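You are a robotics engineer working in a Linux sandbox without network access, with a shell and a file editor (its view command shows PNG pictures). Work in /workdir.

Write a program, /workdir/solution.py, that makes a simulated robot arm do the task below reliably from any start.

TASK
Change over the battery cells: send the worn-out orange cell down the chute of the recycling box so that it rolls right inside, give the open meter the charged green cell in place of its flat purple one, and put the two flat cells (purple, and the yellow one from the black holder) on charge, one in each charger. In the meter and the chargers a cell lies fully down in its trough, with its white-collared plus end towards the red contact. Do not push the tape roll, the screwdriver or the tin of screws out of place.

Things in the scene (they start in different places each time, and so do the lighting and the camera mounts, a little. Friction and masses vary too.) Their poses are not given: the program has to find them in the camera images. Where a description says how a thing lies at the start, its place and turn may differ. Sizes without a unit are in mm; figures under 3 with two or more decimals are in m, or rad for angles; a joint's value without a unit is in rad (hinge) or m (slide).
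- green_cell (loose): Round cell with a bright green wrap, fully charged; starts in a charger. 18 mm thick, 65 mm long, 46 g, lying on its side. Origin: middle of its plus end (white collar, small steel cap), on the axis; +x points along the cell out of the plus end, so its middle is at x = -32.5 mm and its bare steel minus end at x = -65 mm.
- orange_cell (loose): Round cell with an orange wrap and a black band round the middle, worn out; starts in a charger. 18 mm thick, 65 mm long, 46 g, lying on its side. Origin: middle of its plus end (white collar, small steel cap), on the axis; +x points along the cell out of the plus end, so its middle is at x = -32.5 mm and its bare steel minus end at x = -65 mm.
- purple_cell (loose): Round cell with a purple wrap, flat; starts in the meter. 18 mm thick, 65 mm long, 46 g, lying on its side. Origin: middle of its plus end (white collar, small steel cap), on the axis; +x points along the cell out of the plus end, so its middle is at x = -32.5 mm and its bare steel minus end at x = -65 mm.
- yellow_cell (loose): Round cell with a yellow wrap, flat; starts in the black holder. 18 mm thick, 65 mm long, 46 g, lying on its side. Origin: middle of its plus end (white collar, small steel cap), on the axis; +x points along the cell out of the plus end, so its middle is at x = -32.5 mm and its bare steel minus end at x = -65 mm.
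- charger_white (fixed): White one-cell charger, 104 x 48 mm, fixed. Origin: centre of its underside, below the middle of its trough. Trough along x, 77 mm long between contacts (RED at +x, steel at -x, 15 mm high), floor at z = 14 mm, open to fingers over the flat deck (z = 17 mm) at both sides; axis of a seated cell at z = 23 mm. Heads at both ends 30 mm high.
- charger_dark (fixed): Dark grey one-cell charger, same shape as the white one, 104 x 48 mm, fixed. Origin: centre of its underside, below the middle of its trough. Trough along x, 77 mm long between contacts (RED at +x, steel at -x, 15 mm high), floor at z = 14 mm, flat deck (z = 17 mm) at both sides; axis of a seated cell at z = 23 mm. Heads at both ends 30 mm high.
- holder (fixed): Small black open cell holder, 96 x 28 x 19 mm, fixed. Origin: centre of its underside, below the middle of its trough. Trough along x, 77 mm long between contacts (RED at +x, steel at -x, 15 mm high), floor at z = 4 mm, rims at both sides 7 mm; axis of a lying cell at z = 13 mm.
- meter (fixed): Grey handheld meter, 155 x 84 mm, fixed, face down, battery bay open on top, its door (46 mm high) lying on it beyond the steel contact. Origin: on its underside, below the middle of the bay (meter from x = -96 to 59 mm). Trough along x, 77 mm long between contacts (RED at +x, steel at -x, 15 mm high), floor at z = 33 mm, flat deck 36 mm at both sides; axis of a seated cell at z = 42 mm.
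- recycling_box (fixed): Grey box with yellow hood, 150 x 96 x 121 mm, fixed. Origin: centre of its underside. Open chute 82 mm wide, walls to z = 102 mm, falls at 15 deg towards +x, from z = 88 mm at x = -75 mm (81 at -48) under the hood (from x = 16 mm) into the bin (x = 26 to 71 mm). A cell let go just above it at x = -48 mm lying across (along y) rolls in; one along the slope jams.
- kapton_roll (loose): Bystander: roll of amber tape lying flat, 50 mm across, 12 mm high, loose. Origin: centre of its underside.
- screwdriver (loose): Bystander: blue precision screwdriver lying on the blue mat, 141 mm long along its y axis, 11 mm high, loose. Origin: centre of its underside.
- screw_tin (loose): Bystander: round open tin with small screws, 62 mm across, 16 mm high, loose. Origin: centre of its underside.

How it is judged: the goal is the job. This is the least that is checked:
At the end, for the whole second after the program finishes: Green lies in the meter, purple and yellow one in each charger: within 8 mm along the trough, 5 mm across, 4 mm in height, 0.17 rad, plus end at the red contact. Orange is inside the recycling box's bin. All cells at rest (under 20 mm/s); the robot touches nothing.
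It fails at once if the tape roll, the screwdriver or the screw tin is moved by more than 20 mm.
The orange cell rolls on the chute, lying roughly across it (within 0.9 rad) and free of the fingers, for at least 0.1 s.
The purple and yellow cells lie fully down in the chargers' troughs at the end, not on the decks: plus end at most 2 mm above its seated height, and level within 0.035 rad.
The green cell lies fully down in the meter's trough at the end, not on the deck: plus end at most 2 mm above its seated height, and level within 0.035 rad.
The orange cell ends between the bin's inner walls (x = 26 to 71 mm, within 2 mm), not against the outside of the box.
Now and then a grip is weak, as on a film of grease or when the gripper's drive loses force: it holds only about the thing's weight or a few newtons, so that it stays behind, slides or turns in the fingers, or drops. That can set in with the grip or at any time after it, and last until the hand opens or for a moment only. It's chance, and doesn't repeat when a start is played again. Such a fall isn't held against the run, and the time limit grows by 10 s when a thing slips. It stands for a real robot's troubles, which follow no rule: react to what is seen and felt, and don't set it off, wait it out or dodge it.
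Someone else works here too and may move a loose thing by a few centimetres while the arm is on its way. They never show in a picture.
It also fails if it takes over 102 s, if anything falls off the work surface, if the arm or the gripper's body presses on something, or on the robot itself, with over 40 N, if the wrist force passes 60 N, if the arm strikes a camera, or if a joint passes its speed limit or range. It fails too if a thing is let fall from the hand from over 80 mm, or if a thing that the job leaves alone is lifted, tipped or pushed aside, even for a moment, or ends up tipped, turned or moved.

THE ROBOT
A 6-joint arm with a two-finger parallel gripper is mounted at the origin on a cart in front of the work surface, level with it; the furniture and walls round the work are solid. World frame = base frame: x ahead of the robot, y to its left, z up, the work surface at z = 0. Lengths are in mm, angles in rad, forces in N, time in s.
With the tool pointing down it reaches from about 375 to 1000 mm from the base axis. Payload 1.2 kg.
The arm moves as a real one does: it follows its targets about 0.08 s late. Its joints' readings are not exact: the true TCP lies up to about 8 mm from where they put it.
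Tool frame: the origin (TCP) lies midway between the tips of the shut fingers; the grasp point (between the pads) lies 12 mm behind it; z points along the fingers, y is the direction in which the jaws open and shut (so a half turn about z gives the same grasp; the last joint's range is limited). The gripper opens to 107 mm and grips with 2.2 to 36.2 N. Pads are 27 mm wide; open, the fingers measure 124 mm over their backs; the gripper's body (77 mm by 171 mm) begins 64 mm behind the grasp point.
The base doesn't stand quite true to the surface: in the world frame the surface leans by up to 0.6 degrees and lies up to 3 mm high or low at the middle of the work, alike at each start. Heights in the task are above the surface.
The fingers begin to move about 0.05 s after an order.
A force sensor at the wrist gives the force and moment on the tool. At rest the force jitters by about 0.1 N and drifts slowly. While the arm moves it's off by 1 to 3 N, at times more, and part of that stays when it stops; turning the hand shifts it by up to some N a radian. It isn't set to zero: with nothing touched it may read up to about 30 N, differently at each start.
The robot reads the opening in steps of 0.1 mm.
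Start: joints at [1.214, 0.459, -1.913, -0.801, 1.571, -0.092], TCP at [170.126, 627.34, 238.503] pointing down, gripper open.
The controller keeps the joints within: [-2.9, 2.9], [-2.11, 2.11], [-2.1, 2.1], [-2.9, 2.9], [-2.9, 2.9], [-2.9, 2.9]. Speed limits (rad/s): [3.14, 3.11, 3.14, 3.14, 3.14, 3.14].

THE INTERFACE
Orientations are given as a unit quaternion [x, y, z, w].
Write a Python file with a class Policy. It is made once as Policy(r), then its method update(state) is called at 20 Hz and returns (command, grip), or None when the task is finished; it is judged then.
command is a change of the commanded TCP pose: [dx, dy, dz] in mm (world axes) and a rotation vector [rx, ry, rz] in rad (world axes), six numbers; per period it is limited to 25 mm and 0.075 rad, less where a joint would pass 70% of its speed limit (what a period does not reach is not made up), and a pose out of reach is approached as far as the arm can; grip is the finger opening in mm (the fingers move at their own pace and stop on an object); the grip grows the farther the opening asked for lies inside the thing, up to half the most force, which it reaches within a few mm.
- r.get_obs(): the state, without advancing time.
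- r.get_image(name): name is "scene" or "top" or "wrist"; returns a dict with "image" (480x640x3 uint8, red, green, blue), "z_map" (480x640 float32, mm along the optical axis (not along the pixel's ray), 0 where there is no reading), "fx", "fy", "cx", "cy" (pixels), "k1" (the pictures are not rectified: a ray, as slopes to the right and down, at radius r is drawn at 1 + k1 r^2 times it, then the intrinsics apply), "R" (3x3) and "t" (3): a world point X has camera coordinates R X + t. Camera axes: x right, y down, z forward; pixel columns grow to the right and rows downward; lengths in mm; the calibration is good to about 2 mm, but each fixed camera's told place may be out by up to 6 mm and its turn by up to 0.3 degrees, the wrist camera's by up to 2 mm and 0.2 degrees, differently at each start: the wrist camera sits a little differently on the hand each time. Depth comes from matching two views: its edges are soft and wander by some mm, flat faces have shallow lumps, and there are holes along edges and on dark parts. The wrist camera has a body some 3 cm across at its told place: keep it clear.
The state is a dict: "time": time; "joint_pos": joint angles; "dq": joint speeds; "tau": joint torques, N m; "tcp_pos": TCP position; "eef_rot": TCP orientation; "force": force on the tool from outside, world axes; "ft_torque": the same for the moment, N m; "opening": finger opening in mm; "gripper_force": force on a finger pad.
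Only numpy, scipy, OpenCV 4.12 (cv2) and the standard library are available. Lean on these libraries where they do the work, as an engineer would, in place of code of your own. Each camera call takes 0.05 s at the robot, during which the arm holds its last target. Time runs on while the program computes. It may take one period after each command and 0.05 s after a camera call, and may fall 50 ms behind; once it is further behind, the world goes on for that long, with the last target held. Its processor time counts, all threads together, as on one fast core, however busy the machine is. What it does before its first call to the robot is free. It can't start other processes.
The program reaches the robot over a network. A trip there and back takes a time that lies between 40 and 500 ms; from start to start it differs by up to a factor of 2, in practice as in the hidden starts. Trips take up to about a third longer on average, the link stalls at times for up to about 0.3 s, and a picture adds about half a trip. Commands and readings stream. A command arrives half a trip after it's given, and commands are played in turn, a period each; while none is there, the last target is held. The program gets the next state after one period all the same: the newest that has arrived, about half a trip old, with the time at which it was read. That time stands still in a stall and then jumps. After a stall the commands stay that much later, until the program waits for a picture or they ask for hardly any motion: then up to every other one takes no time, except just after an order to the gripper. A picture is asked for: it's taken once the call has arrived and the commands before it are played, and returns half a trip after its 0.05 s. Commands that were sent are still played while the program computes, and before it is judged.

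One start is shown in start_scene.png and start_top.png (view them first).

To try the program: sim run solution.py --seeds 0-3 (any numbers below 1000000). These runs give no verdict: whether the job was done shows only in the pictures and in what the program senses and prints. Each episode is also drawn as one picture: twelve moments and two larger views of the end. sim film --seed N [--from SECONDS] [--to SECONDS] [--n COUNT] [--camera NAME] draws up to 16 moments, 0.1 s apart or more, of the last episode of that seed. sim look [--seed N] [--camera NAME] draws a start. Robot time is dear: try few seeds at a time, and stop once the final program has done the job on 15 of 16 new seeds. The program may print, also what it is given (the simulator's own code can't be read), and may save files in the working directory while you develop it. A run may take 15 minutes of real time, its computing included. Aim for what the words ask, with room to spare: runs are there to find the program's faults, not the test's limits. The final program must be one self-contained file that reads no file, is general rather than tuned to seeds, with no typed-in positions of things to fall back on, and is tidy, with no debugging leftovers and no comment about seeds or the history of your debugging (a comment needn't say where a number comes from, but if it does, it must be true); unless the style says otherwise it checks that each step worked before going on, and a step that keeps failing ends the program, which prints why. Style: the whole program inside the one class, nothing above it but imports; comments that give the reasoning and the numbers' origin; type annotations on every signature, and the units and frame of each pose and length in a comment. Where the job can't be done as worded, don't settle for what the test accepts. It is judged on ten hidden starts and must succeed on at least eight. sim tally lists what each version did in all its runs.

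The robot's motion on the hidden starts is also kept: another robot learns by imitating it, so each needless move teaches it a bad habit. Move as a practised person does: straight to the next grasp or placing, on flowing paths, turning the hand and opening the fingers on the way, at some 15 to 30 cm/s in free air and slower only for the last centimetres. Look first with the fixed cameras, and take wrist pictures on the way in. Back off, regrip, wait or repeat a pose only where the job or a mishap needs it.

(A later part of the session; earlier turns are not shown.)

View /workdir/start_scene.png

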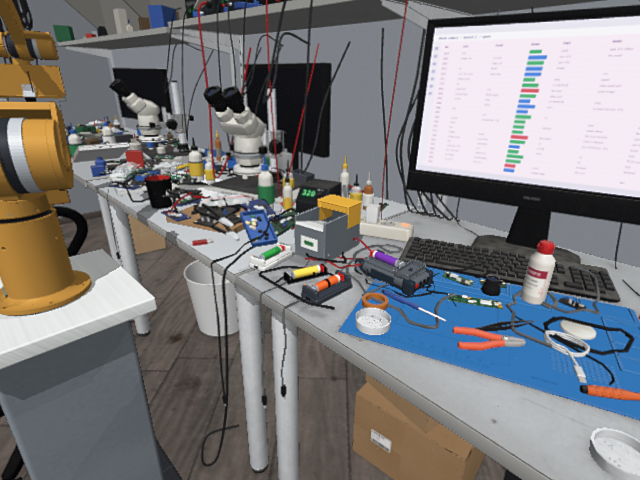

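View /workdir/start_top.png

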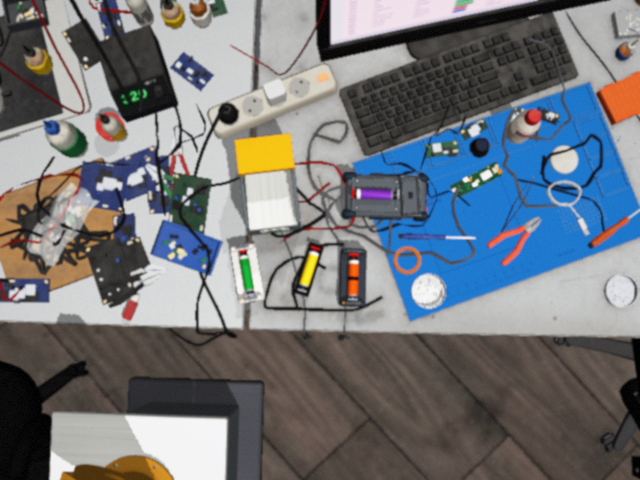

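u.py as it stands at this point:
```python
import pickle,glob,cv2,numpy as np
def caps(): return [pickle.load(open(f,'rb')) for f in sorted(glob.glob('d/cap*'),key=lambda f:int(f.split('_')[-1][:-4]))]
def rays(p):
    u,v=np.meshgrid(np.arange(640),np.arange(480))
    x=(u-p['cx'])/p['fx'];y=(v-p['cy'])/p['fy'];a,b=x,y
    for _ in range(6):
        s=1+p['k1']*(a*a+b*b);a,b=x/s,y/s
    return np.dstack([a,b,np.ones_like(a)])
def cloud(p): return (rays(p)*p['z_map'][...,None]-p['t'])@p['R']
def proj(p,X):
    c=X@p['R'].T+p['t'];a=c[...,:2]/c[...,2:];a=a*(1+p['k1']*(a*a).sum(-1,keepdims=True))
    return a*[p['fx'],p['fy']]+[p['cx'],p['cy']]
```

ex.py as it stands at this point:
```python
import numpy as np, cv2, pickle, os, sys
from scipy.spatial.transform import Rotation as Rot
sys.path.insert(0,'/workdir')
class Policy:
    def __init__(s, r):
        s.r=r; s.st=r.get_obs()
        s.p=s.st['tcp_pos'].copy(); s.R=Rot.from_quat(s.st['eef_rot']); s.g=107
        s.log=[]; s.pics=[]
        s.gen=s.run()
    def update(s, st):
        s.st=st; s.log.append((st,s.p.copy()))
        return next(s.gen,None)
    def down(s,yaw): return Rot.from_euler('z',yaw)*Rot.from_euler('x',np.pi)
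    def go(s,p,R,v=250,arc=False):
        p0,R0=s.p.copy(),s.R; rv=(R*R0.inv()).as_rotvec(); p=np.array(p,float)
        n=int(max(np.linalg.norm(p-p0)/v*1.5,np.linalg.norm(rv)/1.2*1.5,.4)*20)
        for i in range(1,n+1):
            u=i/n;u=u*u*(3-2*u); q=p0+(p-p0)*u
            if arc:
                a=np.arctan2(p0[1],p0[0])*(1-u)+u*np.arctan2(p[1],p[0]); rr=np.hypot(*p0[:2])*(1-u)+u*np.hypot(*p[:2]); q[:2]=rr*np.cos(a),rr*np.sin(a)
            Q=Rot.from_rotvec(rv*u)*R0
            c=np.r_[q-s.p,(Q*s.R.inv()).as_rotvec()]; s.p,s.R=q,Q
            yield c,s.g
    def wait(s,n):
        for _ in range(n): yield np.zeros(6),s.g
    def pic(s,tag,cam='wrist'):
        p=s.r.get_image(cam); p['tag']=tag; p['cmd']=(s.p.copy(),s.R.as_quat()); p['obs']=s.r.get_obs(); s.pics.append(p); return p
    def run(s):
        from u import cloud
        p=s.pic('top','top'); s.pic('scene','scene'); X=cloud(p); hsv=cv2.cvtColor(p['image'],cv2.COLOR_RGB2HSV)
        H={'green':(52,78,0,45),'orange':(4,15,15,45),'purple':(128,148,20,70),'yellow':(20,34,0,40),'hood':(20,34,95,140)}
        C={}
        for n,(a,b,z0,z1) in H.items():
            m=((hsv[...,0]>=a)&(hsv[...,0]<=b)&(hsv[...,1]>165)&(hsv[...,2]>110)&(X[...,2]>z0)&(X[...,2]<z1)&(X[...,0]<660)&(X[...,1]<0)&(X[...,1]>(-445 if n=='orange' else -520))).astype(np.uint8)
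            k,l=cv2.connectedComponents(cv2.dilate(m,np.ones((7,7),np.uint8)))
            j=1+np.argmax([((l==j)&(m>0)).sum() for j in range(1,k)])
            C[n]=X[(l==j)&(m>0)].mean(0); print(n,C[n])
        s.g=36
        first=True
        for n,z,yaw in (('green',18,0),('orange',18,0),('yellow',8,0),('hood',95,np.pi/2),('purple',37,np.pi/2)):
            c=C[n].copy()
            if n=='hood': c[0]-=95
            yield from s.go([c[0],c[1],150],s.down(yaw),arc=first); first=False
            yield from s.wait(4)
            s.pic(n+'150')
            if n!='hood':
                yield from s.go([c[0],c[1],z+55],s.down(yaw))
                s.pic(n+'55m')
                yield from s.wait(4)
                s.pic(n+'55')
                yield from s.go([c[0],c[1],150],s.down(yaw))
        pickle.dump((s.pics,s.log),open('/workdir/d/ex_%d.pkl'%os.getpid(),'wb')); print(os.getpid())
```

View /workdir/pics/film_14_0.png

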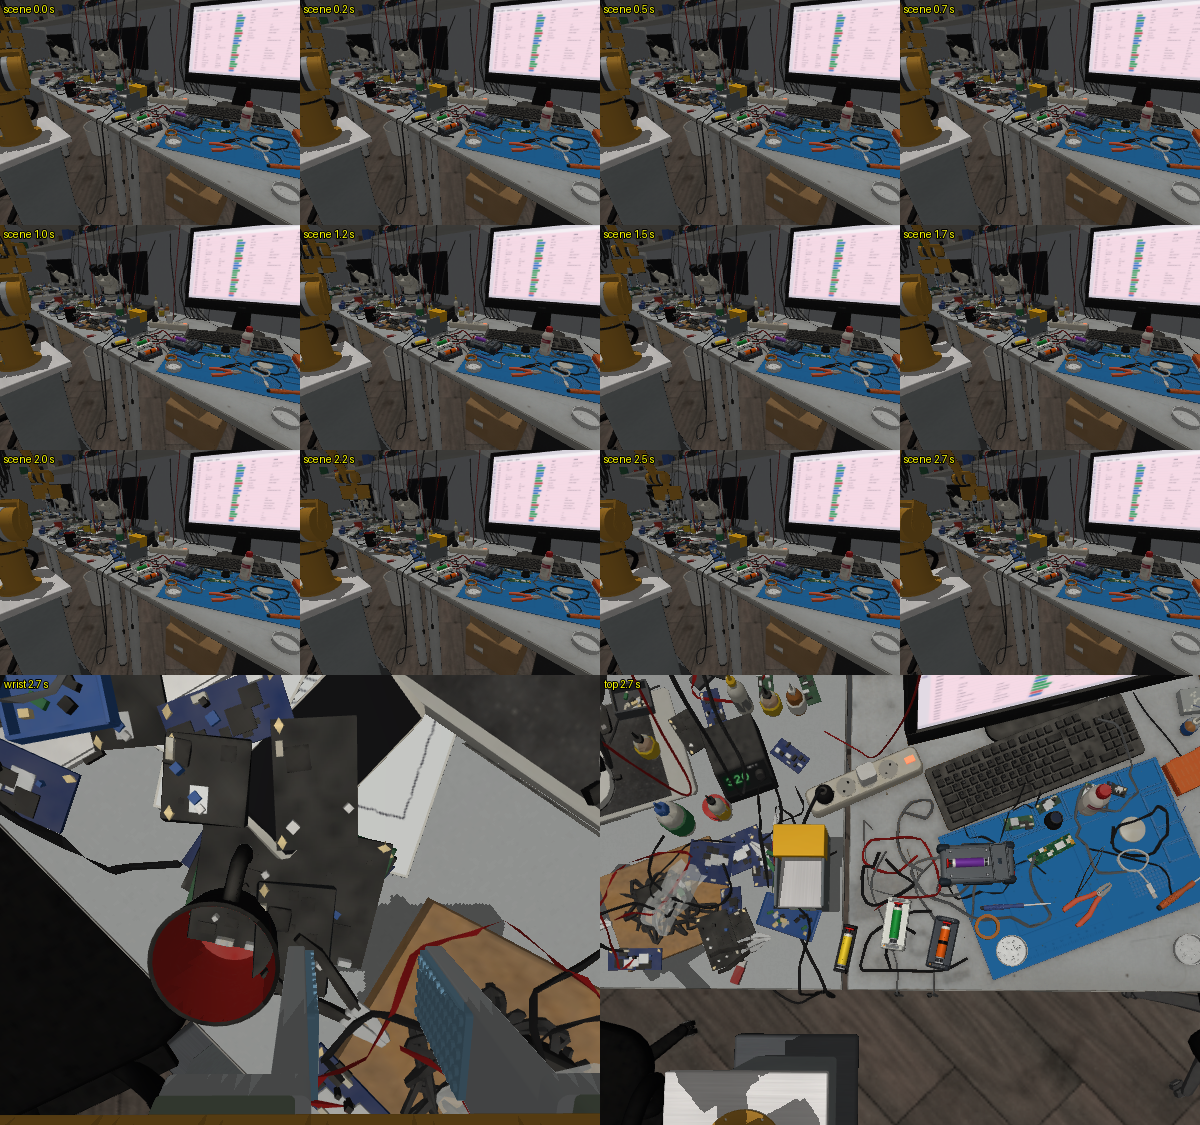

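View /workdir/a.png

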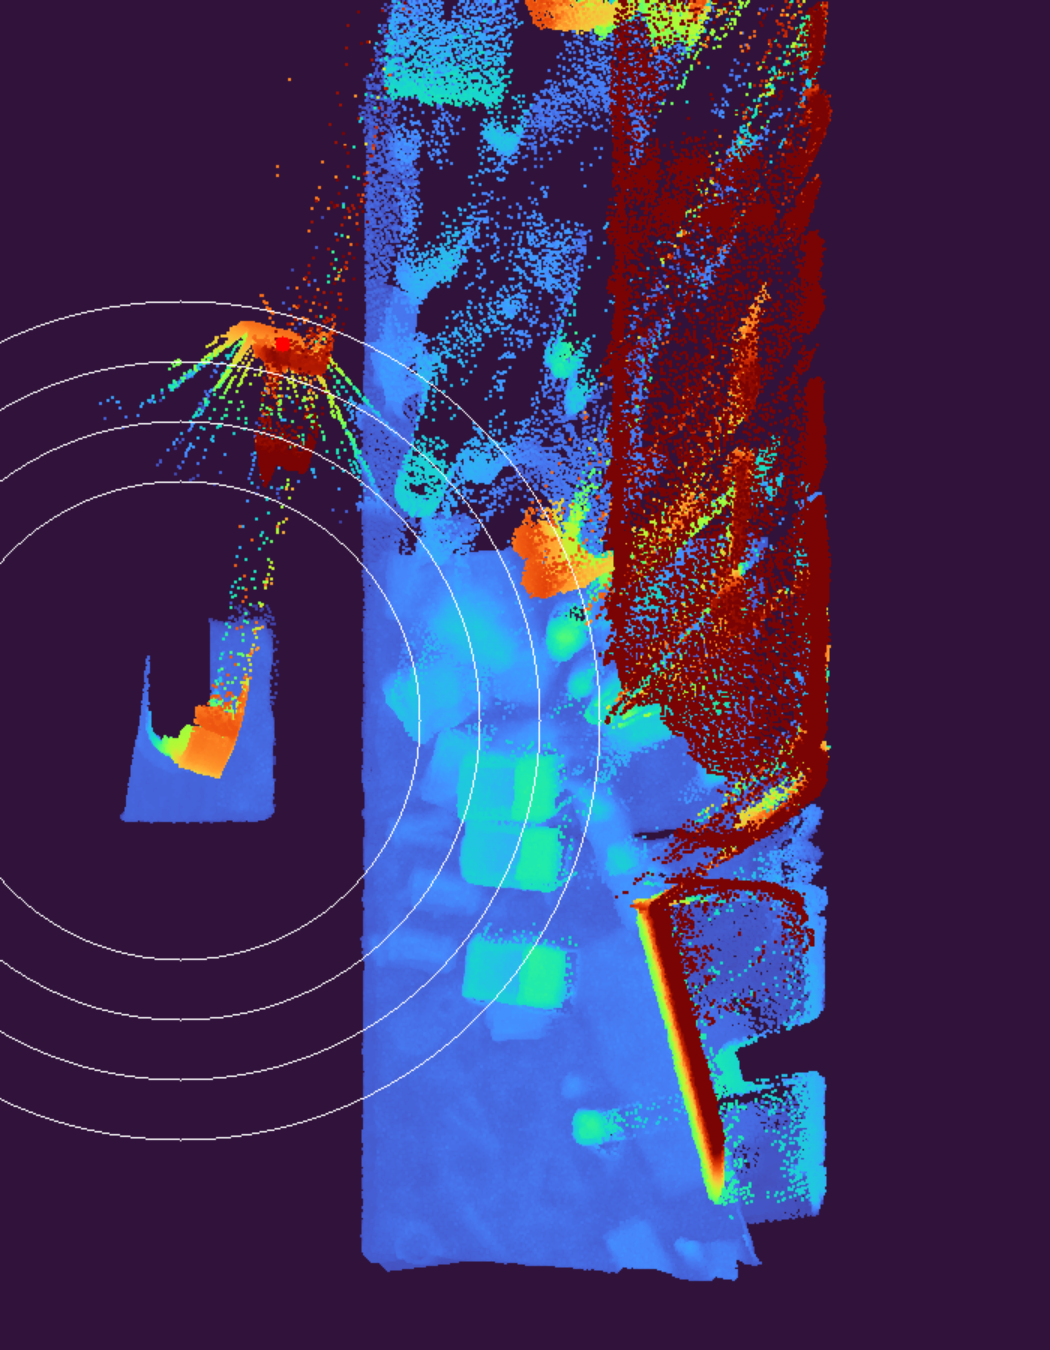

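```bash
cd /workdir; rm pics/*; sed -i 's/rr=np.hypot(\*p0\[:2\])\*(1-u)+u\*np.hypot(\*p\[:2\]);/w=(1-u)**3; rr=np.hypot(*p0[:2])*w+u**3*np.hypot(*p[:2])+(1-w-u**3)*430;/' ex.py; for s in 0 7; do sim run ex.py --seeds $s & done; wait; ls pics d
```

```text
seed 0: stopped at 16.63 s: the arm or the gripper's body pressed on something with over 40 N (gripper body/arm wrist3 on monitor_c1) (16.63 s, 0.12 s of it while the program computed)
  peaks (forces smoothed over 0.04 s; joint_speed as a share of its limit): {'wrist_N': 44.34, 'joint_speed': 0.33}
  printed:
    green [ 443.70350933 -290.14357863   30.21812597]
    orange [ 406.44246912 -382.29023564   29.07347232]
    purple [ 563.48986708 -435.24202414   48.85931585]
    yellow [ 392.04599008 -189.08764764   15.05745638]
    hood [ 589.82669351 -112.37633675  118.84308209]
seed 7: ran (19.54 s, 0.21 s of it while the program computed)
  peaks (forces smoothed over 0.04 s; joint_speed as a share of its limit): {'wrist_N': 1.7, 'joint_speed': 0.32}
  printed:
    green [501.53423716 -86.71961082  29.39617442]
    orange [ 401.75903443 -389.46589803   19.52095496]
    purple [ 556.24295098 -433.31662796   37.30165875]
    yellow [ 404.0961562  -300.37710952    6.51209772]
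    hood [ 607.91713399 -206.25185577  109.73913046]
    1808
seed 0 drawn, picture: /workdir/pics/film_15_0.png
1 run
seed 7 drawn, picture: /workdir/pics/film_16_7.png
1 run
d:
cap0_871.pkl
cap1_872.pkl
cap2_922.pkl
cap3_925.pkl
cap4_926.pkl
cap5_928.pkl
cap6_961.pkl
cap7_964.pkl
cap8_971.pkl
cap9_975.pkl
ex_1808.pkl

pics:
film_15_0.png
film_16_7.png
```

View /workdir/pics/film_15_0.png

```bash
cd /workdir; cat > v3.py <<'E'
from u import *
import sys
pics,log=pickle.load(open(sys.argv[1],'rb'))
ims=[]
for p in pics[2:]:
    print(p['tag'],p['cmd'][0].round(1),p['obs']['tcp_pos'].round(1),p['obs']['joint_pos'].round(2),(-p['R'].T@p['t']).round(2),p['obs']['time'],p['obs']['force'].round(1))
    if p['tag'].endswith('m'): continue
    a=p['image'][...,::-1].copy(); cv2.putText(a,p['tag'],(5,25),0,.9,(0,0,255),2); ims.append(a)
cv2.imwrite('a.png',np.vstack([np.hstack(ims[i:i+3]) for i in (0,3,6)]))
E
python3 v3.py d/ex_1808.pkl
```

View /workdir/a.png

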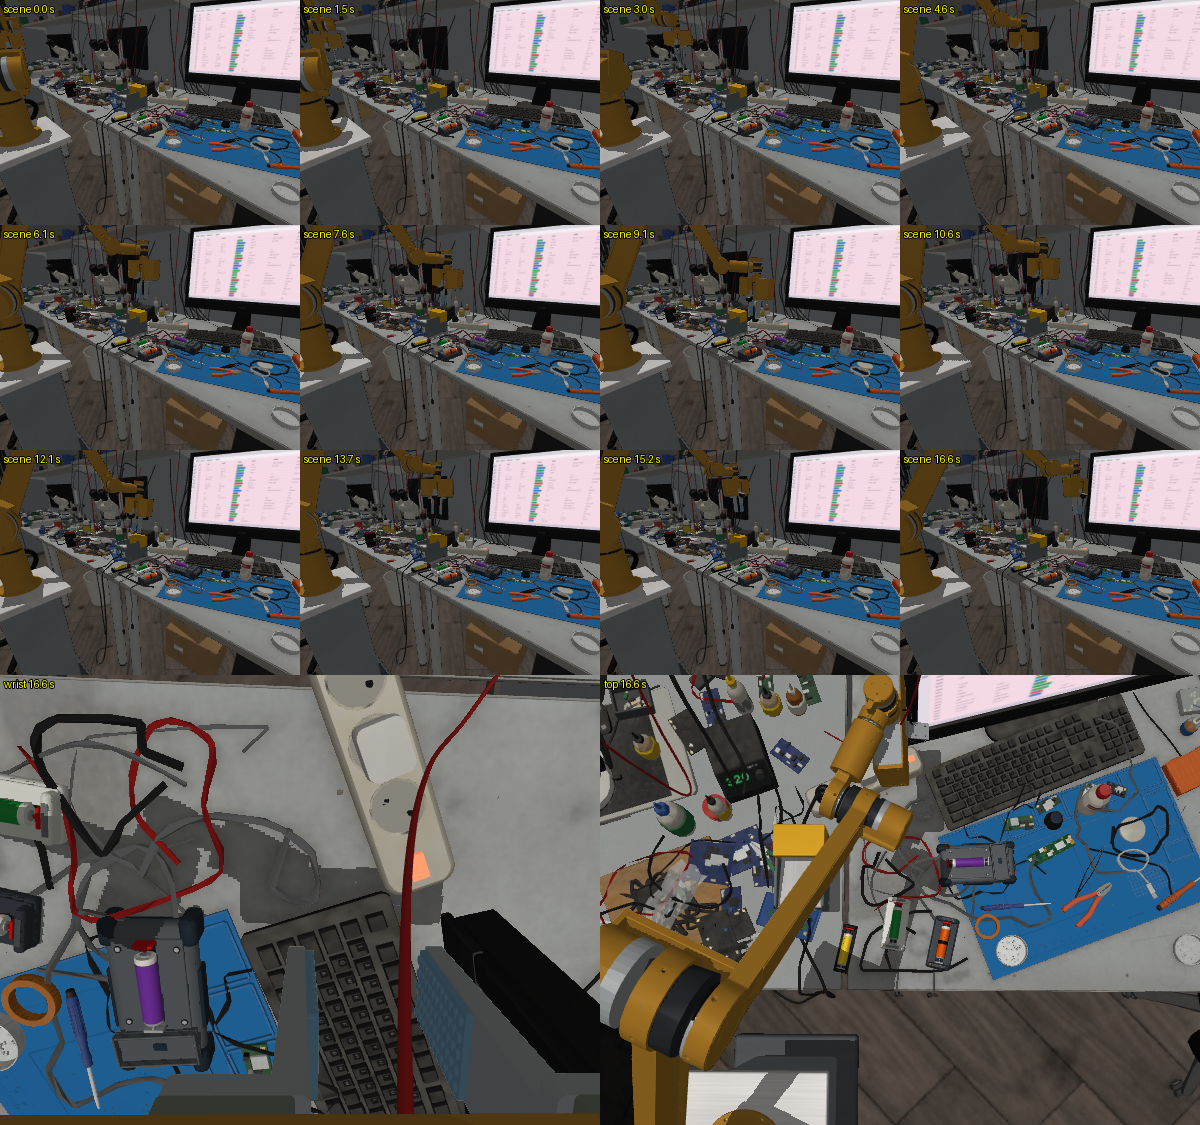

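```text
green150 [501.5 -86.7 150. ] [574.7  -4.8 203.4] [-0.11  0.42 -2.08 -0.84  1.57 -0.11] [657.3   16.68 354.57] 5.5083 [  4.1 -16.6   1.7]
green55m [501.5 -86.7  73. ] [585.9  -5.2 126.9] [-0.11  0.58 -2.1  -1.    1.57 -0.11] [670.1   15.98 284.28] 6.0667 [  4.3 -16.2  -0.1]
green55 [501.5 -86.7  73. ] [587.7  -5.  131.4] [-0.11  0.57 -2.1  -1.01  1.57 -0.11] [671.16  16.4  281.99] 6.4 [  4.2 -16.5   1.9]
orange150 [ 401.8 -389.5  150. ] [ 490.8 -308.6  208.2] [-0.64  0.42 -2.07 -0.83  1.52 -0.64] [ 575.23 -287.3   358.41] 9.075 [  4.5 -16.3   1.4]
orange55m [ 401.8 -389.5   73. ] [ 496.4 -311.8  129.8] [-0.64  0.57 -2.1  -1.01  1.52 -0.64] [ 581.45 -291.04  287.28] 9.6583 [  4.4 -16.5   0.6]
orange55 [ 401.8 -389.5   73. ] [ 497.9 -312.8  134.8] [-0.64  0.56 -2.1  -1.01  1.52 -0.64] [ 582.61 -291.62  284.81] 9.9833 [  4.6 -16.6   1.6]
yellow150 [ 404.1 -300.4  150. ] [ 508.9 -227.4  214. ] [-0.51  0.38 -2.1  -0.81  1.53 -0.51] [ 595.28 -206.37  363.23] 11.2583 [  4.4 -16.9   1.7]
yellow55m [ 404.1 -300.4   63. ] [ 528.1 -235.9  132.3] [-0.51  0.56 -2.1  -0.96  1.53 -0.5 ] [ 616.29 -216.83  286.61] 12.125 [  4.8 -16.5   0.5]
yellow55 [ 404.1 -300.4   63. ] [ 529.6 -236.4  136.4] [-0.51  0.55 -2.1  -0.97  1.53 -0.5 ] [ 617.49 -216.98  284.83] 12.45 [  4.1 -16.6   1.7]
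hood150 [ 512.9 -206.3  150. ] [ 637.7 -141.8  220.6] [-0.27  0.49 -1.93 -0.86  1.45 -1.84] [618.76 -53.58 368.81] 15.2167 [  4.5 -15.    1.4]
purple150 [ 556.2 -433.3  150. ] [ 681.1 -369.2  221.2] [-0.54  0.66 -1.6  -0.74  1.45 -2.11] [ 661.92 -281.22  369.41] 16.9417 [  4.3 -15.    1.4]
purple55m [ 556.2 -433.3   92. ] [ 680.3 -368.4  160.8] [-0.54  0.74 -1.64 -0.85  1.45 -2.11] [ 661.88 -280.62  317.16] 17.4833 [  4.2 -15.1  -0.1]
purple55 [ 556.2 -433.3   92. ] [ 681.4 -369.1  164.8] [-0.54  0.74 -1.64 -0.86  1.45 -2.11] [ 661.99 -280.69  312.85] 17.7917 [  4.2 -14.8   1.4]
```

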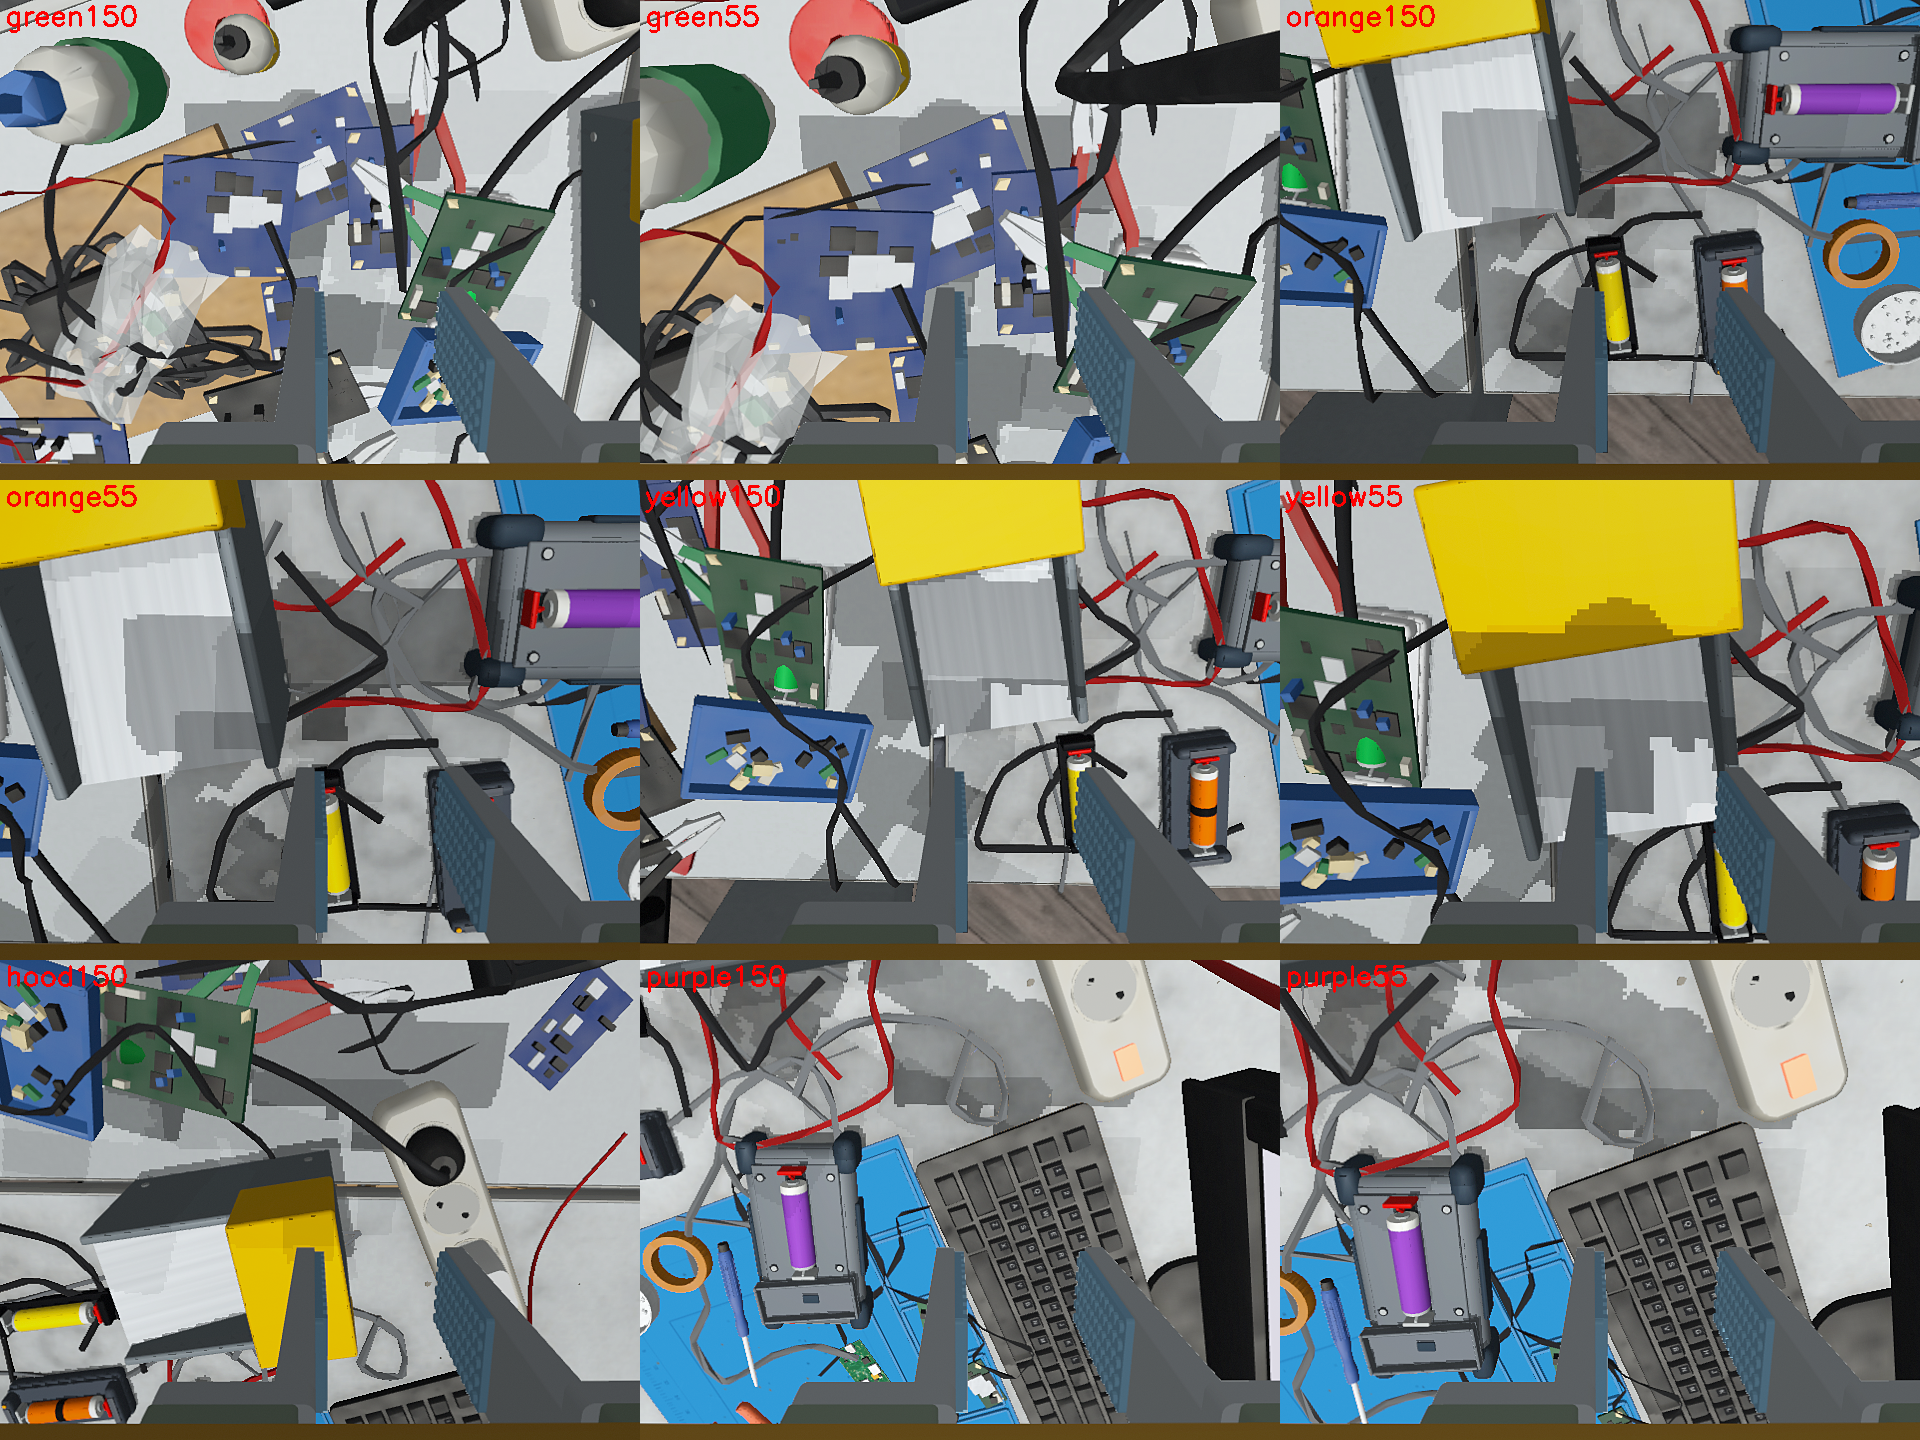

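```bash
cd /workdir; cat > fk.py <<'E'
from u import *
from scipy.spatial.transform import Rotation as Rot
from scipy.optimize import least_squares
pics,log=pickle.load(open('d/ex_1808.pkl','rb'))
Q=np.array([l[0]['joint_pos'] for l in log]);P=np.array([l[0]['tcp_pos'] for l in log]);O=Rot.from_quat([l[0]['eef_rot'] for l in log])
np.set_printoptions(suppress=True,precision=3,linewidth=150)
print(Q.min(0),Q.max(0))
import itertools
ax={'x':[1,0,0],'y':[0,1,0],'z':[0,0,1]}
A=[np.array(v)*s for v in ax.values() for s in (1,-1)]
def rots(axes):
    R=Rot.identity(len(Q));out=[]
    for i,a in enumerate(axes):
        R=R*Rot.from_rotvec(Q[:,i:i+1]*np.array(a,float));out.append(R)
    return out
res=[]
for a5 in A:
  for a6 in A:
    axes=[[0,0,1],[0,1,0],[0,-1,0],[0,1,0],a5,a6]
    R=rots(axes);E=R[-1].inv()*O;m=E.mean();res.append(((m.inv()*E).magnitude().max(),a5,a6,m.as_matrix()))
res.sort(key=lambda r:r[0]);print(res[:3])
axes=[[0,0,1],[0,1,0],[0,-1,0],[0,1,0],res[0][1],res[0][2]]
R=rots(axes)
M=np.concatenate([np.tile(np.eye(3),(len(Q),1,1))]+[r.as_matrix() for r in R],2).reshape(-1,21)
x,*_=np.linalg.lstsq(M,P.ravel(),rcond=1e-6);print(x.reshape(7,3),np.abs(M@x-P.ravel()).max(),np.linalg.svd(M)[1])
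E
python3 fk.py; sim film --seed 7 --from 8 --to 13 --n 4 --camera scene;  sim film --seed 7 --from 8 --to 13 --n 4 --camera top
```

```text
[-0.645  0.328 -2.103 -1.01   1.446 -2.114] [ 1.214  0.741 -1.602 -0.736  1.571 -0.092]
[(np.float64(9.188730530488767e-16), array([0, 0, 1]), array([ 0, -1,  0]), array([[-0., -1., -0.],
       [ 0.,  0., -1.],
       [ 1., -0.,  0.]])), (np.float64(0.12216388208619318), array([-1,  0,  0]), array([1, 0, 0]), array([[ 0.035, -0.008,  0.999],
       [-0.998, -0.046,  0.035],
       [ 0.046, -0.999, -0.009]])), (np.float64(0.12323997210558185), array([1, 0, 0]), array([1, 0, 0]), array([[ 0.035, -0.006,  0.999],
       [ 0.998, -0.046, -0.035],
       [ 0.046,  0.999,  0.004]]))]
[[   0.       0.     131.79 ]
 [   0.      14.99   131.79 ]
 [  -0.      14.99   518.4  ]
 [  -0.      14.99   379.15 ]
 [  -0.      14.99    76.895]
 [  -0.    -108.895   76.895]
 [  -0.    -108.895   -0.   ]] 1.5347723092418164e-12 [47.11  45.311 45.254 11.23  11.145  7.06   6.995  2.159  1.221  1.036  0.905  0.498  0.379  0.286  0.132  0.     0.     0.     0.     0.     0.   ]
picture: /workdir/pics/part_0_7.png
picture: /workdir/pics/part_1_7.png
```

View /workdir/pics/part_0_7.png

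View /workdir/pics/part_1_7.png

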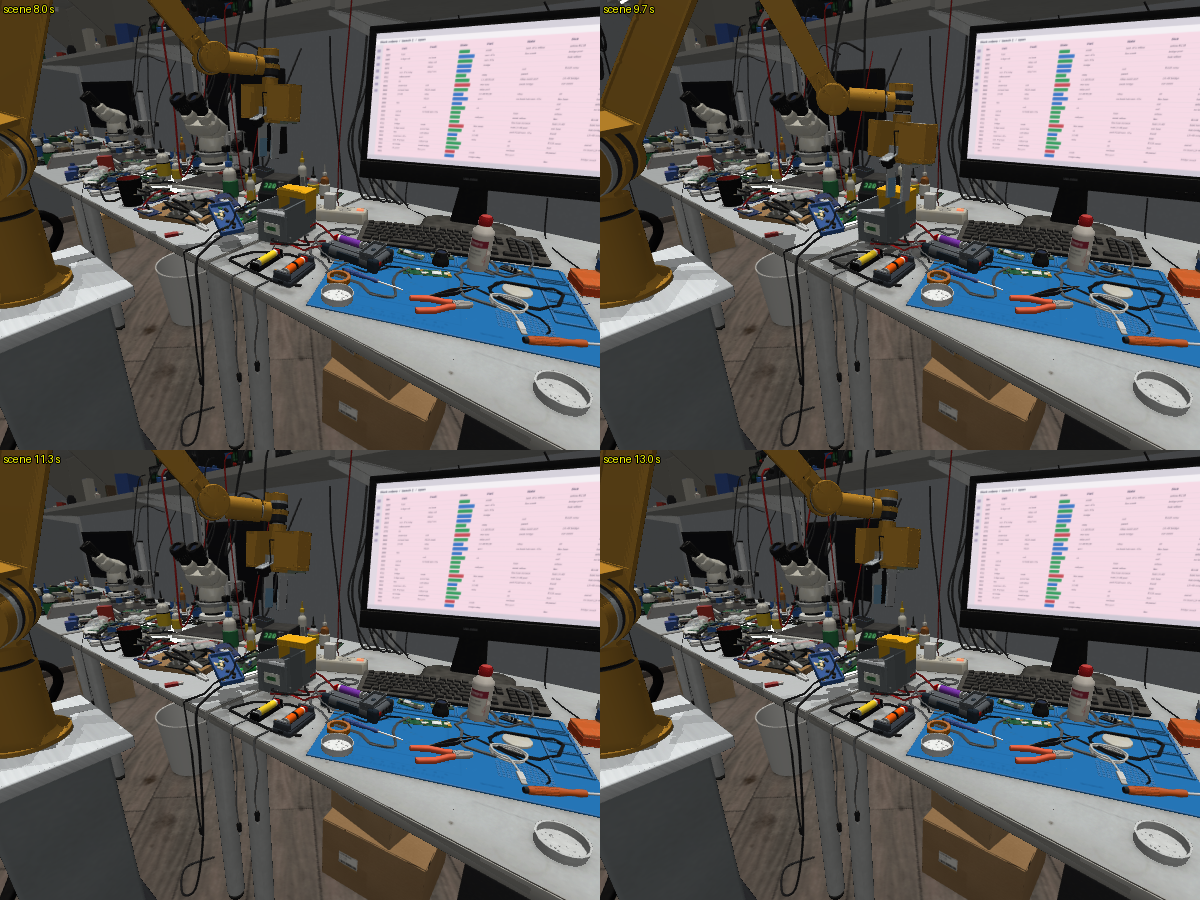

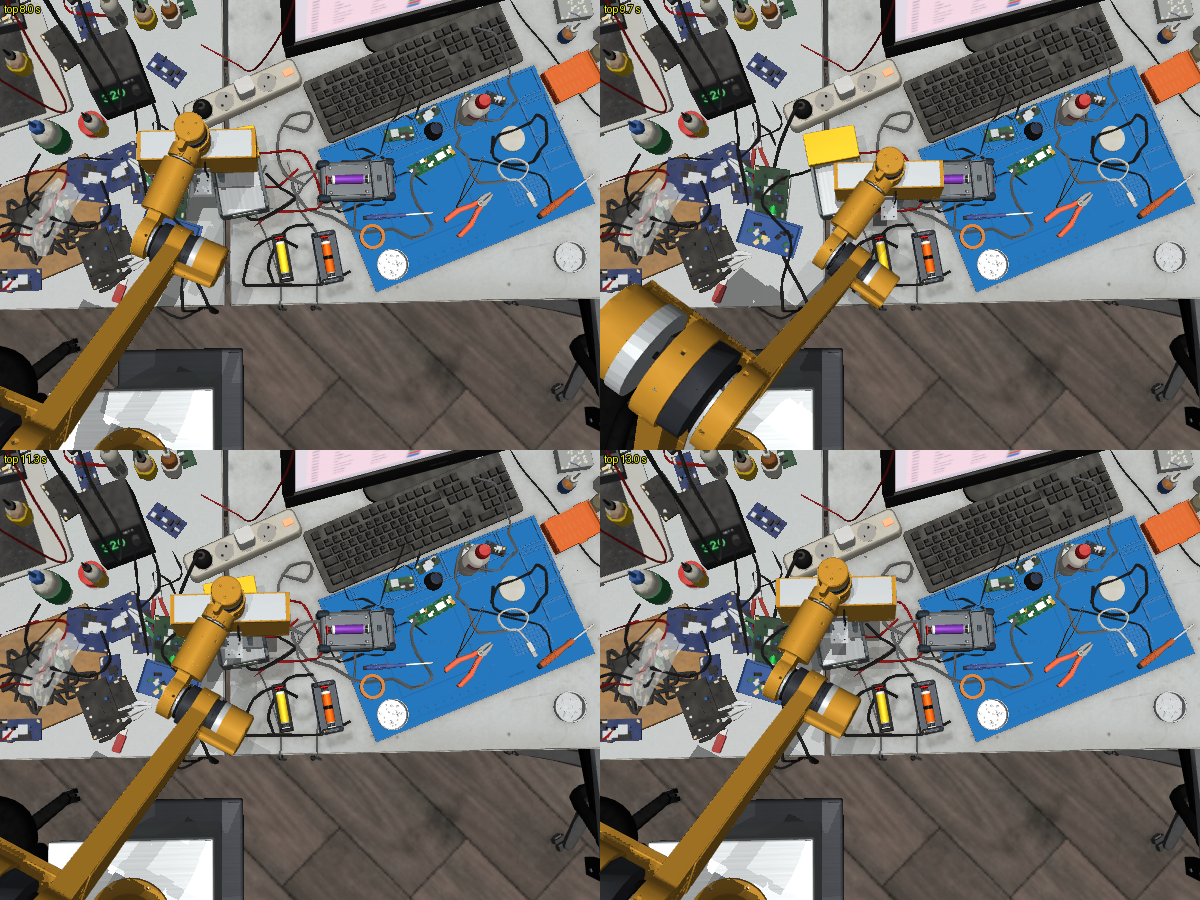

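```bash
cd /workdir; cat > kin.py <<'E'
import numpy as np
from scipy.spatial.transform import Rotation as Rot
E=Rot.from_matrix([[0,-1,0],[0,0,-1],[1,0,0]])
def fk(q):
    S=q[1]-q[2]+q[3]
    r=518.4*np.sin(q[1])+379.15*np.sin(q[1]-q[2])+153.79*np.sin(S)
    z=263.58+518.4*np.cos(q[1])+379.15*np.cos(q[1]-q[2])+153.79*np.cos(S)
    B=Rot.from_euler('z',q[0]); R=B*Rot.from_euler('YZY',[S,q[4],-q[5]])*E
    return B.apply([r,59.96,z])+R.apply([0,0,217.79]),R
def ik(p,R):
    w=p-R.apply([0,0,217.79]); r=np.sqrt(w[0]**2+w[1]**2-59.96**2)
    q1=np.arctan2(w[1],w[0])-np.arctan2(59.96,r)
    L=Rot.from_euler('z',-q1)*R*E.inv(); z=L.apply([0,-1,0])
    q5=-np.arccos(-z[1]); S=np.arctan2(z[2],-z[0])%(2*np.pi)
    q6=-(Rot.from_euler('YZ',[S,q5]).inv()*L).as_rotvec()[1]
    a,b=r-153.79*np.sin(S),w[2]-263.58-153.79*np.cos(S)
    q3=-np.arccos(np.clip((a*a+b*b-518.4**2-379.15**2)/(2*518.4*379.15),-1,1))
    q2=np.arctan2(a,b)-np.arctan2(-379.15*np.sin(q3),518.4+379.15*np.cos(q3))
    return np.array([q1,q2,q3,S-q2+q3,q5,q6])
def down(yaw): return Rot.from_euler('z',yaw)*Rot.from_euler('x',np.pi)
def swing(q0,q1,n):
    u=np.linspace(0,1,n)[:,None]; sm=lambda x:(lambda x:x*x*(3-2*x))(np.clip(x,0,1))
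    q=q0+(q1-q0)*sm(u)
    q[:,1:3]=(q0+(q1-q0)*sm((u-.55)/.45))[:,1:3]
    f=sm(u/.8)[:,0]; S=lambda q:q[1]-q[2]+q[3]
    q[:,3]=S(q0)+(S(q1)-S(q0))*f-q[:,1]+q[:,2]; q[:,4]=q0[4]+(q1[4]-q0[4])*f
    return q
if __name__=='__main__':
    np.set_printoptions(suppress=True,precision=2,linewidth=150)
    q0=np.array([1.214, 0.459, -1.913, -0.801, 1.571, -0.092]);print(fk(q0)[0],fk(q0)[1].as_quat())
    for p,y in (([400,-380,75],np.pi),([400,-180,75],np.pi),([563,-436,37],-np.pi/2),([563,-436,100],-np.pi/2),([505,-420,140],-np.pi/2),([580,-130,37],-np.pi/2)):
        q=ik(np.array(p,float),down(y));print(p,q,fk(q)[0],(fk(q)[1]*down(y).inv()).magnitude())
    Q=swing(q0,ik(np.array([400,-380,150.]),down(np.pi)),100)
    F=[fk(q) for q in Q]
    for i in range(0,99,4): print(Q[i],F[i][0].round(),np.linalg.norm(F[i+1][0]-F[i][0]).round(1),(F[i+1][1]*F[i][1].inv()).magnitude().round(3))
E
python3 kin.py
```

```text
[169.84 627.45 238.2 ] [ 0.79  0.61 -0.   -0.  ]
[400, -380, 75] [-0.87  0.97 -1.36  2.38 -1.57 -0.87] [ 400. -380.   75.] 5.237854041626684e-16
[400, -180, 75] [-0.56  0.83 -1.74  2.14 -1.57 -0.56] [ 400. -180.   75.] 6.069745432348479e-16
[563, -436, 37] [-0.74  1.35 -0.56  2.81 -1.57 -2.31] [ 563. -436.   37.] 4.732369318759861e-16
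[563, -436, 100] [-0.74  1.28 -0.55  2.89 -1.57 -2.31] [ 563. -436.  100.] 4.732369318759861e-16
[505, -420, 140] [-0.79  1.09 -0.88  2.74 -1.57 -2.36] [ 505. -420.  140.] 5.349472254310152e-16
[580, -130, 37] [-0.32  1.09 -1.2   2.42 -1.57 -1.89] [ 580. -130.   37.] 4.776436129182797e-16
Traceback (most recent call last):
  File "/workdir/kin.py", line 35, in <module>
    for i in range(0,99,4): print(Q[i],F[i][0].round(),np.linalg.norm(F[i+1][0]-F[i][0]).round(1),(F[i+1][1]*F[i][1].inv()).magnitude().round(3))
                                                                                                  ^^^^^^^^^^^^^^^^^^^^^^^^^^^^^^^^^^^^^^^^^^^
AttributeError: 'float' object has no attribute 'round'
```

```bash
cd /workdir; sed -i 's/(F\[i+1\]\[1\]\*F\[i\]\[1\].inv()).magnitude().round(3)/round((F[i+1][1]*F[i][1].inv()).magnitude(),3)/' kin.py; python3 kin.py | tail -25
cat > ex2.py <<'E'
import numpy as np, cv2, pickle, os, sys
from scipy.spatial.transform import Rotation as Rot
sys.path.insert(0,'/workdir')
from kin import *
from u import cloud, rays
H={'green':(52,78,0,45),'orange':(4,17,15,45),'purple':(128,148,20,70),'yellow':(20,34,0,40),'hood':(20,34,95,140)}
class Policy:
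    def __init__(s, r):
        s.r=r; s.st=r.get_obs()
        s.p=s.st['tcp_pos'].copy(); s.R=Rot.from_quat(s.st['eef_rot']); s.g=107
        s.log=[]; s.pics=[]
        s.gen=s.run()
    def update(s, st):
        s.st=st; s.log.append((st,s.p.copy(),s.R.as_quat(),s.g))
        c=next(s.gen,None)
        if np.linalg.norm(st['tcp_pos']-s.p)>150: print('drift');c=None
        if c is None: pickle.dump((s.pics,s.log),open('/workdir/d/ex_%d.pkl'%os.getpid(),'wb')); print(os.getpid())
        return c
    def to(s,q,Q):
        c=np.r_[q-s.p,(Q*s.R.inv()).as_rotvec()]; s.p,s.R=q,Q
        return c,s.g
    def go(s,p,R=None,v=250):
        R=R or s.R
        p0,R0=s.p.copy(),s.R; rv=(R*R0.inv()).as_rotvec(); p=np.array(p,float)
        n=int(max(np.linalg.norm(p-p0)/v*1.5,np.linalg.norm(rv)/1.2*1.5,.4)*20)
        for i in range(1,n+1):
            u=i/n;u=u*u*(3-2*u)
            yield s.to(p0+(p-p0)*u,Rot.from_rotvec(rv*u)*R0)
    def wait(s,n):
        for _ in range(n): yield np.zeros(6),s.g
    def pic(s,tag,cam='wrist'):
        p=s.r.get_image(cam); p['tag']=tag; p['cmd']=(s.p.copy(),s.R.as_quat()); p['obs']=s.r.get_obs(); s.pics.append(p); return p
    def find(s,p,n,c,zax):
        hsv=cv2.cvtColor(p['image'],cv2.COLOR_RGB2HSV);a,b=H[n][:2]
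        m=(hsv[...,0]>=a)&(hsv[...,0]<=b)&(hsv[...,1]>130)&(hsv[...,2]>60)
        d=rays(p)[m]@p['R'];C=-p['R'].T@p['t'];P=C+d*((zax-C[2])/d[:,2:])
        k=np.linalg.norm(P[:,:2]-c[:2],axis=1)<48;P=P[k]
        Z=cloud(p)[m][k];Z=Z[p['z_map'][m][k]>0]
        (x,y),(w,h),an=cv2.minAreaRect(P[:,:2].astype(np.float32))
        an=np.radians(an+(90 if w<h else 0)); print(n,x,y,w,h,an,np.percentile(Z[:,2],[50,80,95]))
        return np.array([x,y]),an
    def touch(s,zmin):
        yield from s.wait(4)
        f0=s.st['force'].copy()
        while s.p[2]>zmin and abs(s.st['force'][2]-f0[2])<5: yield s.to(s.p-[0,0,.4],s.R)
        yield from s.wait(4)
        print('touch',s.p,s.st['tcp_pos'],s.st['force']-f0,s.st['time'])
    def run(s):
        p=s.pic('top','top'); s.pic('scene','scene'); X=cloud(p); hsv=cv2.cvtColor(p['image'],cv2.COLOR_RGB2HSV)
        C={}
        for n,(a,b,z0,z1) in H.items():
            m=((hsv[...,0]>=a)&(hsv[...,0]<=b)&(hsv[...,1]>165)&(hsv[...,2]>110)&(X[...,2]>z0)&(X[...,2]<z1)&(X[...,0]<660)&(X[...,1]<0)&(X[...,1]>(-445 if n=='orange' else -520))).astype(np.uint8)
            k,l=cv2.connectedComponents(cv2.dilate(m,np.ones((7,7),np.uint8)))
            j=1+np.argmax([((l==j)&(m>0)).sum() for j in range(1,k)])
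            C[n]=X[(l==j)&(m>0)].mean(0); print(n,C[n])
        s.g=36
        for q in swing(s.st['joint_pos'],ik(np.r_[C['orange'][:2],150],down(np.pi)),120): yield s.to(*fk(q))
        yield from s.wait(6)
        print(q,s.st['joint_pos'],s.p,s.st['tcp_pos'])
        if np.abs(q-s.st['joint_pos']).max()>.05: return
        for n,z,yaw in (('orange',23,np.pi),('hood',95,-np.pi/2),('purple',42,-np.pi/2),('green',23,np.pi),('yellow',13,np.pi)):
            c=C[n].copy()
            L=Rot.from_euler('y',.25 if n=='purple' and c[1]<-300 else 0)
            if n=='hood': c[0]-=95
            yield from s.go([c[0],c[1],150 ],down(yaw)*L)
            yield from s.wait(3)
            s.pic(n+'150')
            if n!='hood':
                yield from s.go([c[0],c[1],z+50])
                s.pic(n+'55m')
                yield from s.wait(4)
                xy,an=s.find(s.pic(n+'55'),n,c,z)
                if MODE:
                    an=yaw+(an-yaw+np.pi/2)%np.pi-np.pi/2
                    yield from s.go([*xy,z+4],down(an)*L)
                    yield from s.touch(z-14)
                    yield from s.go(s.p+[0,0,2.5])
                    s.pic(n+'low')
                    s.g=10; yield from s.wait(14); s.pic(n+'held'); p0=s.p.copy()
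                    yield from s.go(s.p+[0,0,35]); yield from s.wait(3); s.pic(n+'up')
                    yield from s.go(p0+[0,0,5]); yield from s.touch(z-14)
                    s.g=36; yield from s.wait(10)
                yield from s.go([c[0],c[1],150])
MODE=1
E
sim run ex2.py --seeds 0
```

```text
[ 1.21  0.46 -1.91 -0.8   1.57 -0.09] [170. 627. 238.] 0.8 0.002
[ 1.2   0.46 -1.91 -0.78  1.55 -0.1 ] [179. 619. 235.] 7.0 0.018
[ 1.18  0.46 -1.91 -0.71  1.48 -0.11] [204. 594. 226.] 12.4 0.032
[ 1.13  0.46 -1.91 -0.61  1.38 -0.12] [241. 553. 217.] 16.8 0.044
[ 1.07  0.46 -1.91 -0.47  1.24 -0.15] [285. 496. 211.] 20.0 0.054
[ 0.99  0.46 -1.91 -0.3   1.07 -0.17] [330. 426. 215.] 22.0 0.062
[ 0.91  0.46 -1.91 -0.11  0.88 -0.21] [373. 349. 229.] 22.5 0.068
[ 0.81  0.46 -1.91  0.1   0.67 -0.24] [414. 273. 251.] 21.6 0.072
[ 0.7   0.46 -1.91  0.32  0.45 -0.28] [451. 203. 277.] 19.5 0.075
[ 0.59  0.46 -1.91  0.56  0.21 -0.33] [485. 140. 296.] 16.9 0.076
[ 0.47  0.46 -1.91  0.79 -0.02 -0.37] [513.  83. 302.] 14.5 0.077
[ 0.35  0.46 -1.91  1.03 -0.26 -0.42] [529.  30. 293.] 13.3 0.076
[ 0.22  0.46 -1.91  1.26 -0.49 -0.46] [528. -17. 272.] 13.0 0.073
[ 0.09  0.46 -1.91  1.48 -0.71 -0.51] [508. -57. 246.] 12.8 0.07
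[-0.03  0.46 -1.91  1.69 -0.92 -0.56] [474. -87. 225.] 11.2 0.065
[-0.15  0.48 -1.89  1.88 -1.11 -0.6 ] [ 442. -107.  211.] 8.2 0.059
[-0.27  0.51 -1.84  2.06 -1.27 -0.65] [ 419. -122.  205.] 5.7 0.051
[-0.38  0.55 -1.79  2.2  -1.4  -0.69] [ 407. -140.  205.] 5.7 0.041
[-0.49  0.6  -1.71  2.32 -1.5  -0.73] [ 404. -165.  205.] 7.9 0.03
[-0.58  0.66 -1.64  2.4  -1.56 -0.76] [ 407. -201.  202.] 10.8 0.018
[-0.67  0.71 -1.56  2.44 -1.57 -0.79] [ 410. -247.  192.] 12.4 0.012
[-0.74  0.77 -1.49  2.46 -1.57 -0.82] [ 410. -293.  179.] 10.8 0.01
[-0.8   0.81 -1.42  2.47 -1.57 -0.84] [ 407. -331.  167.] 8.6 0.008
[-0.84  0.85 -1.37  2.49 -1.57 -0.86] [ 403. -359.  158.] 5.8 0.005
[-0.86  0.87 -1.34  2.5  -1.57 -0.87] [ 401. -376.  152.] 2.4 0.002
seed 0: ran (51.63 s, 0.29 s of it while the program computed)
  peaks (forces smoothed over 0.04 s; joint_speed as a share of its limit): {'wrist_N': 20.23, 'joint_speed': 0.52}
  printed:
    green [ 443.70350933 -290.14357863   30.21812597]
    orange [ 406.44246912 -382.29023564   29.07347232]
    purple [ 563.48986708 -435.24202414   48.85931585]
    yellow [ 392.04599008 -189.08764764   15.05745638]
    hood [ 589.82669351 -112.37633675  118.84308209]
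    [-0.86245317  0.88741304 -1.31254788  2.51242806 -1.57079633 -0.86245317] [-0.85483525  0.87573505 -1.33520348  2.49604107 -1.56086312 -0.82819737] [ 406.44246912 -382.29023564  150.        ] [ 404.33893662 -376.72691353  150.50234066]
    orange 401.0360107421875 -386.0744323730469 17.711538314819336 58.308536529541016 2.9240703162840287 [27.05620219 28.09129364 28.94422507]
    touch [ 401.03601074 -386.07443237   10.6       ] [ 398.90679054 -380.61962313   12.64505888] [-0.71954051  1.00422293 10.14312257] 11.0167
    touch [ 401.03601074 -386.07443237   11.3       ] [ 398.90661087 -380.87447696   13.12715874] [-0.79657512 -0.18093213  9.69645852] 14.7083
    purple 556.8828125 -435.946533203125 17.361042022705078 55.841209411621094 1.6052230122869455 [43.81680847 44.92715255 45.66977698]
    touch [ 556.8828125 -435.9465332   31.6      ] [ 554.73586099 -430.47925437   34.05969199] [ 0.70326636 -0.27824747  5.91320027] 24.0583
    touch [ 556.8828125 -435.9465332   30.3      ] [ 554.83068611 -430.53458      33.71519556] [-0.56337702  1.59860181 11.04036843] 28.2333
    green 438.2294921875 -293.44854736328125 17.394067764282227 58.124229431152344 2.9940166444183056 [26.86784896 27.88413043 28.67462542]
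    touch [ 438.22949219 -293.44854736   10.6       ] [ 436.08872356 -287.98242849   12.52014057] [-0.62497137  0.61444076  9.66623822] 35.6
    touch [ 438.22949219 -293.44854736   11.3       ] [ 436.09427154 -288.09940634   13.01570073] [-1.15640102  0.45487949  8.5591299 ] 39.25
    yellow 386.89984130859375 -192.95863342285156 17.957134246826172 58.520694732666016 2.917931996287505 [17.43927436 18.52413084 19.42175731]
    touch [ 386.89984131 -192.95863342   -0.6       ] [ 384.6683784  -187.59381481    1.46560687] [ 0.83258728 -0.67209964 13.99648459] 45.45
    touch [ 386.89984131 -192.95863342    1.7       ] [ 384.66496493 -187.81002117    3.34024584] [-0.76633907 -1.91107583 11.18968177] 48.9417
    1962
seed 0 drawn, picture: /workdir/pics/film_17_0.png
1 run
```

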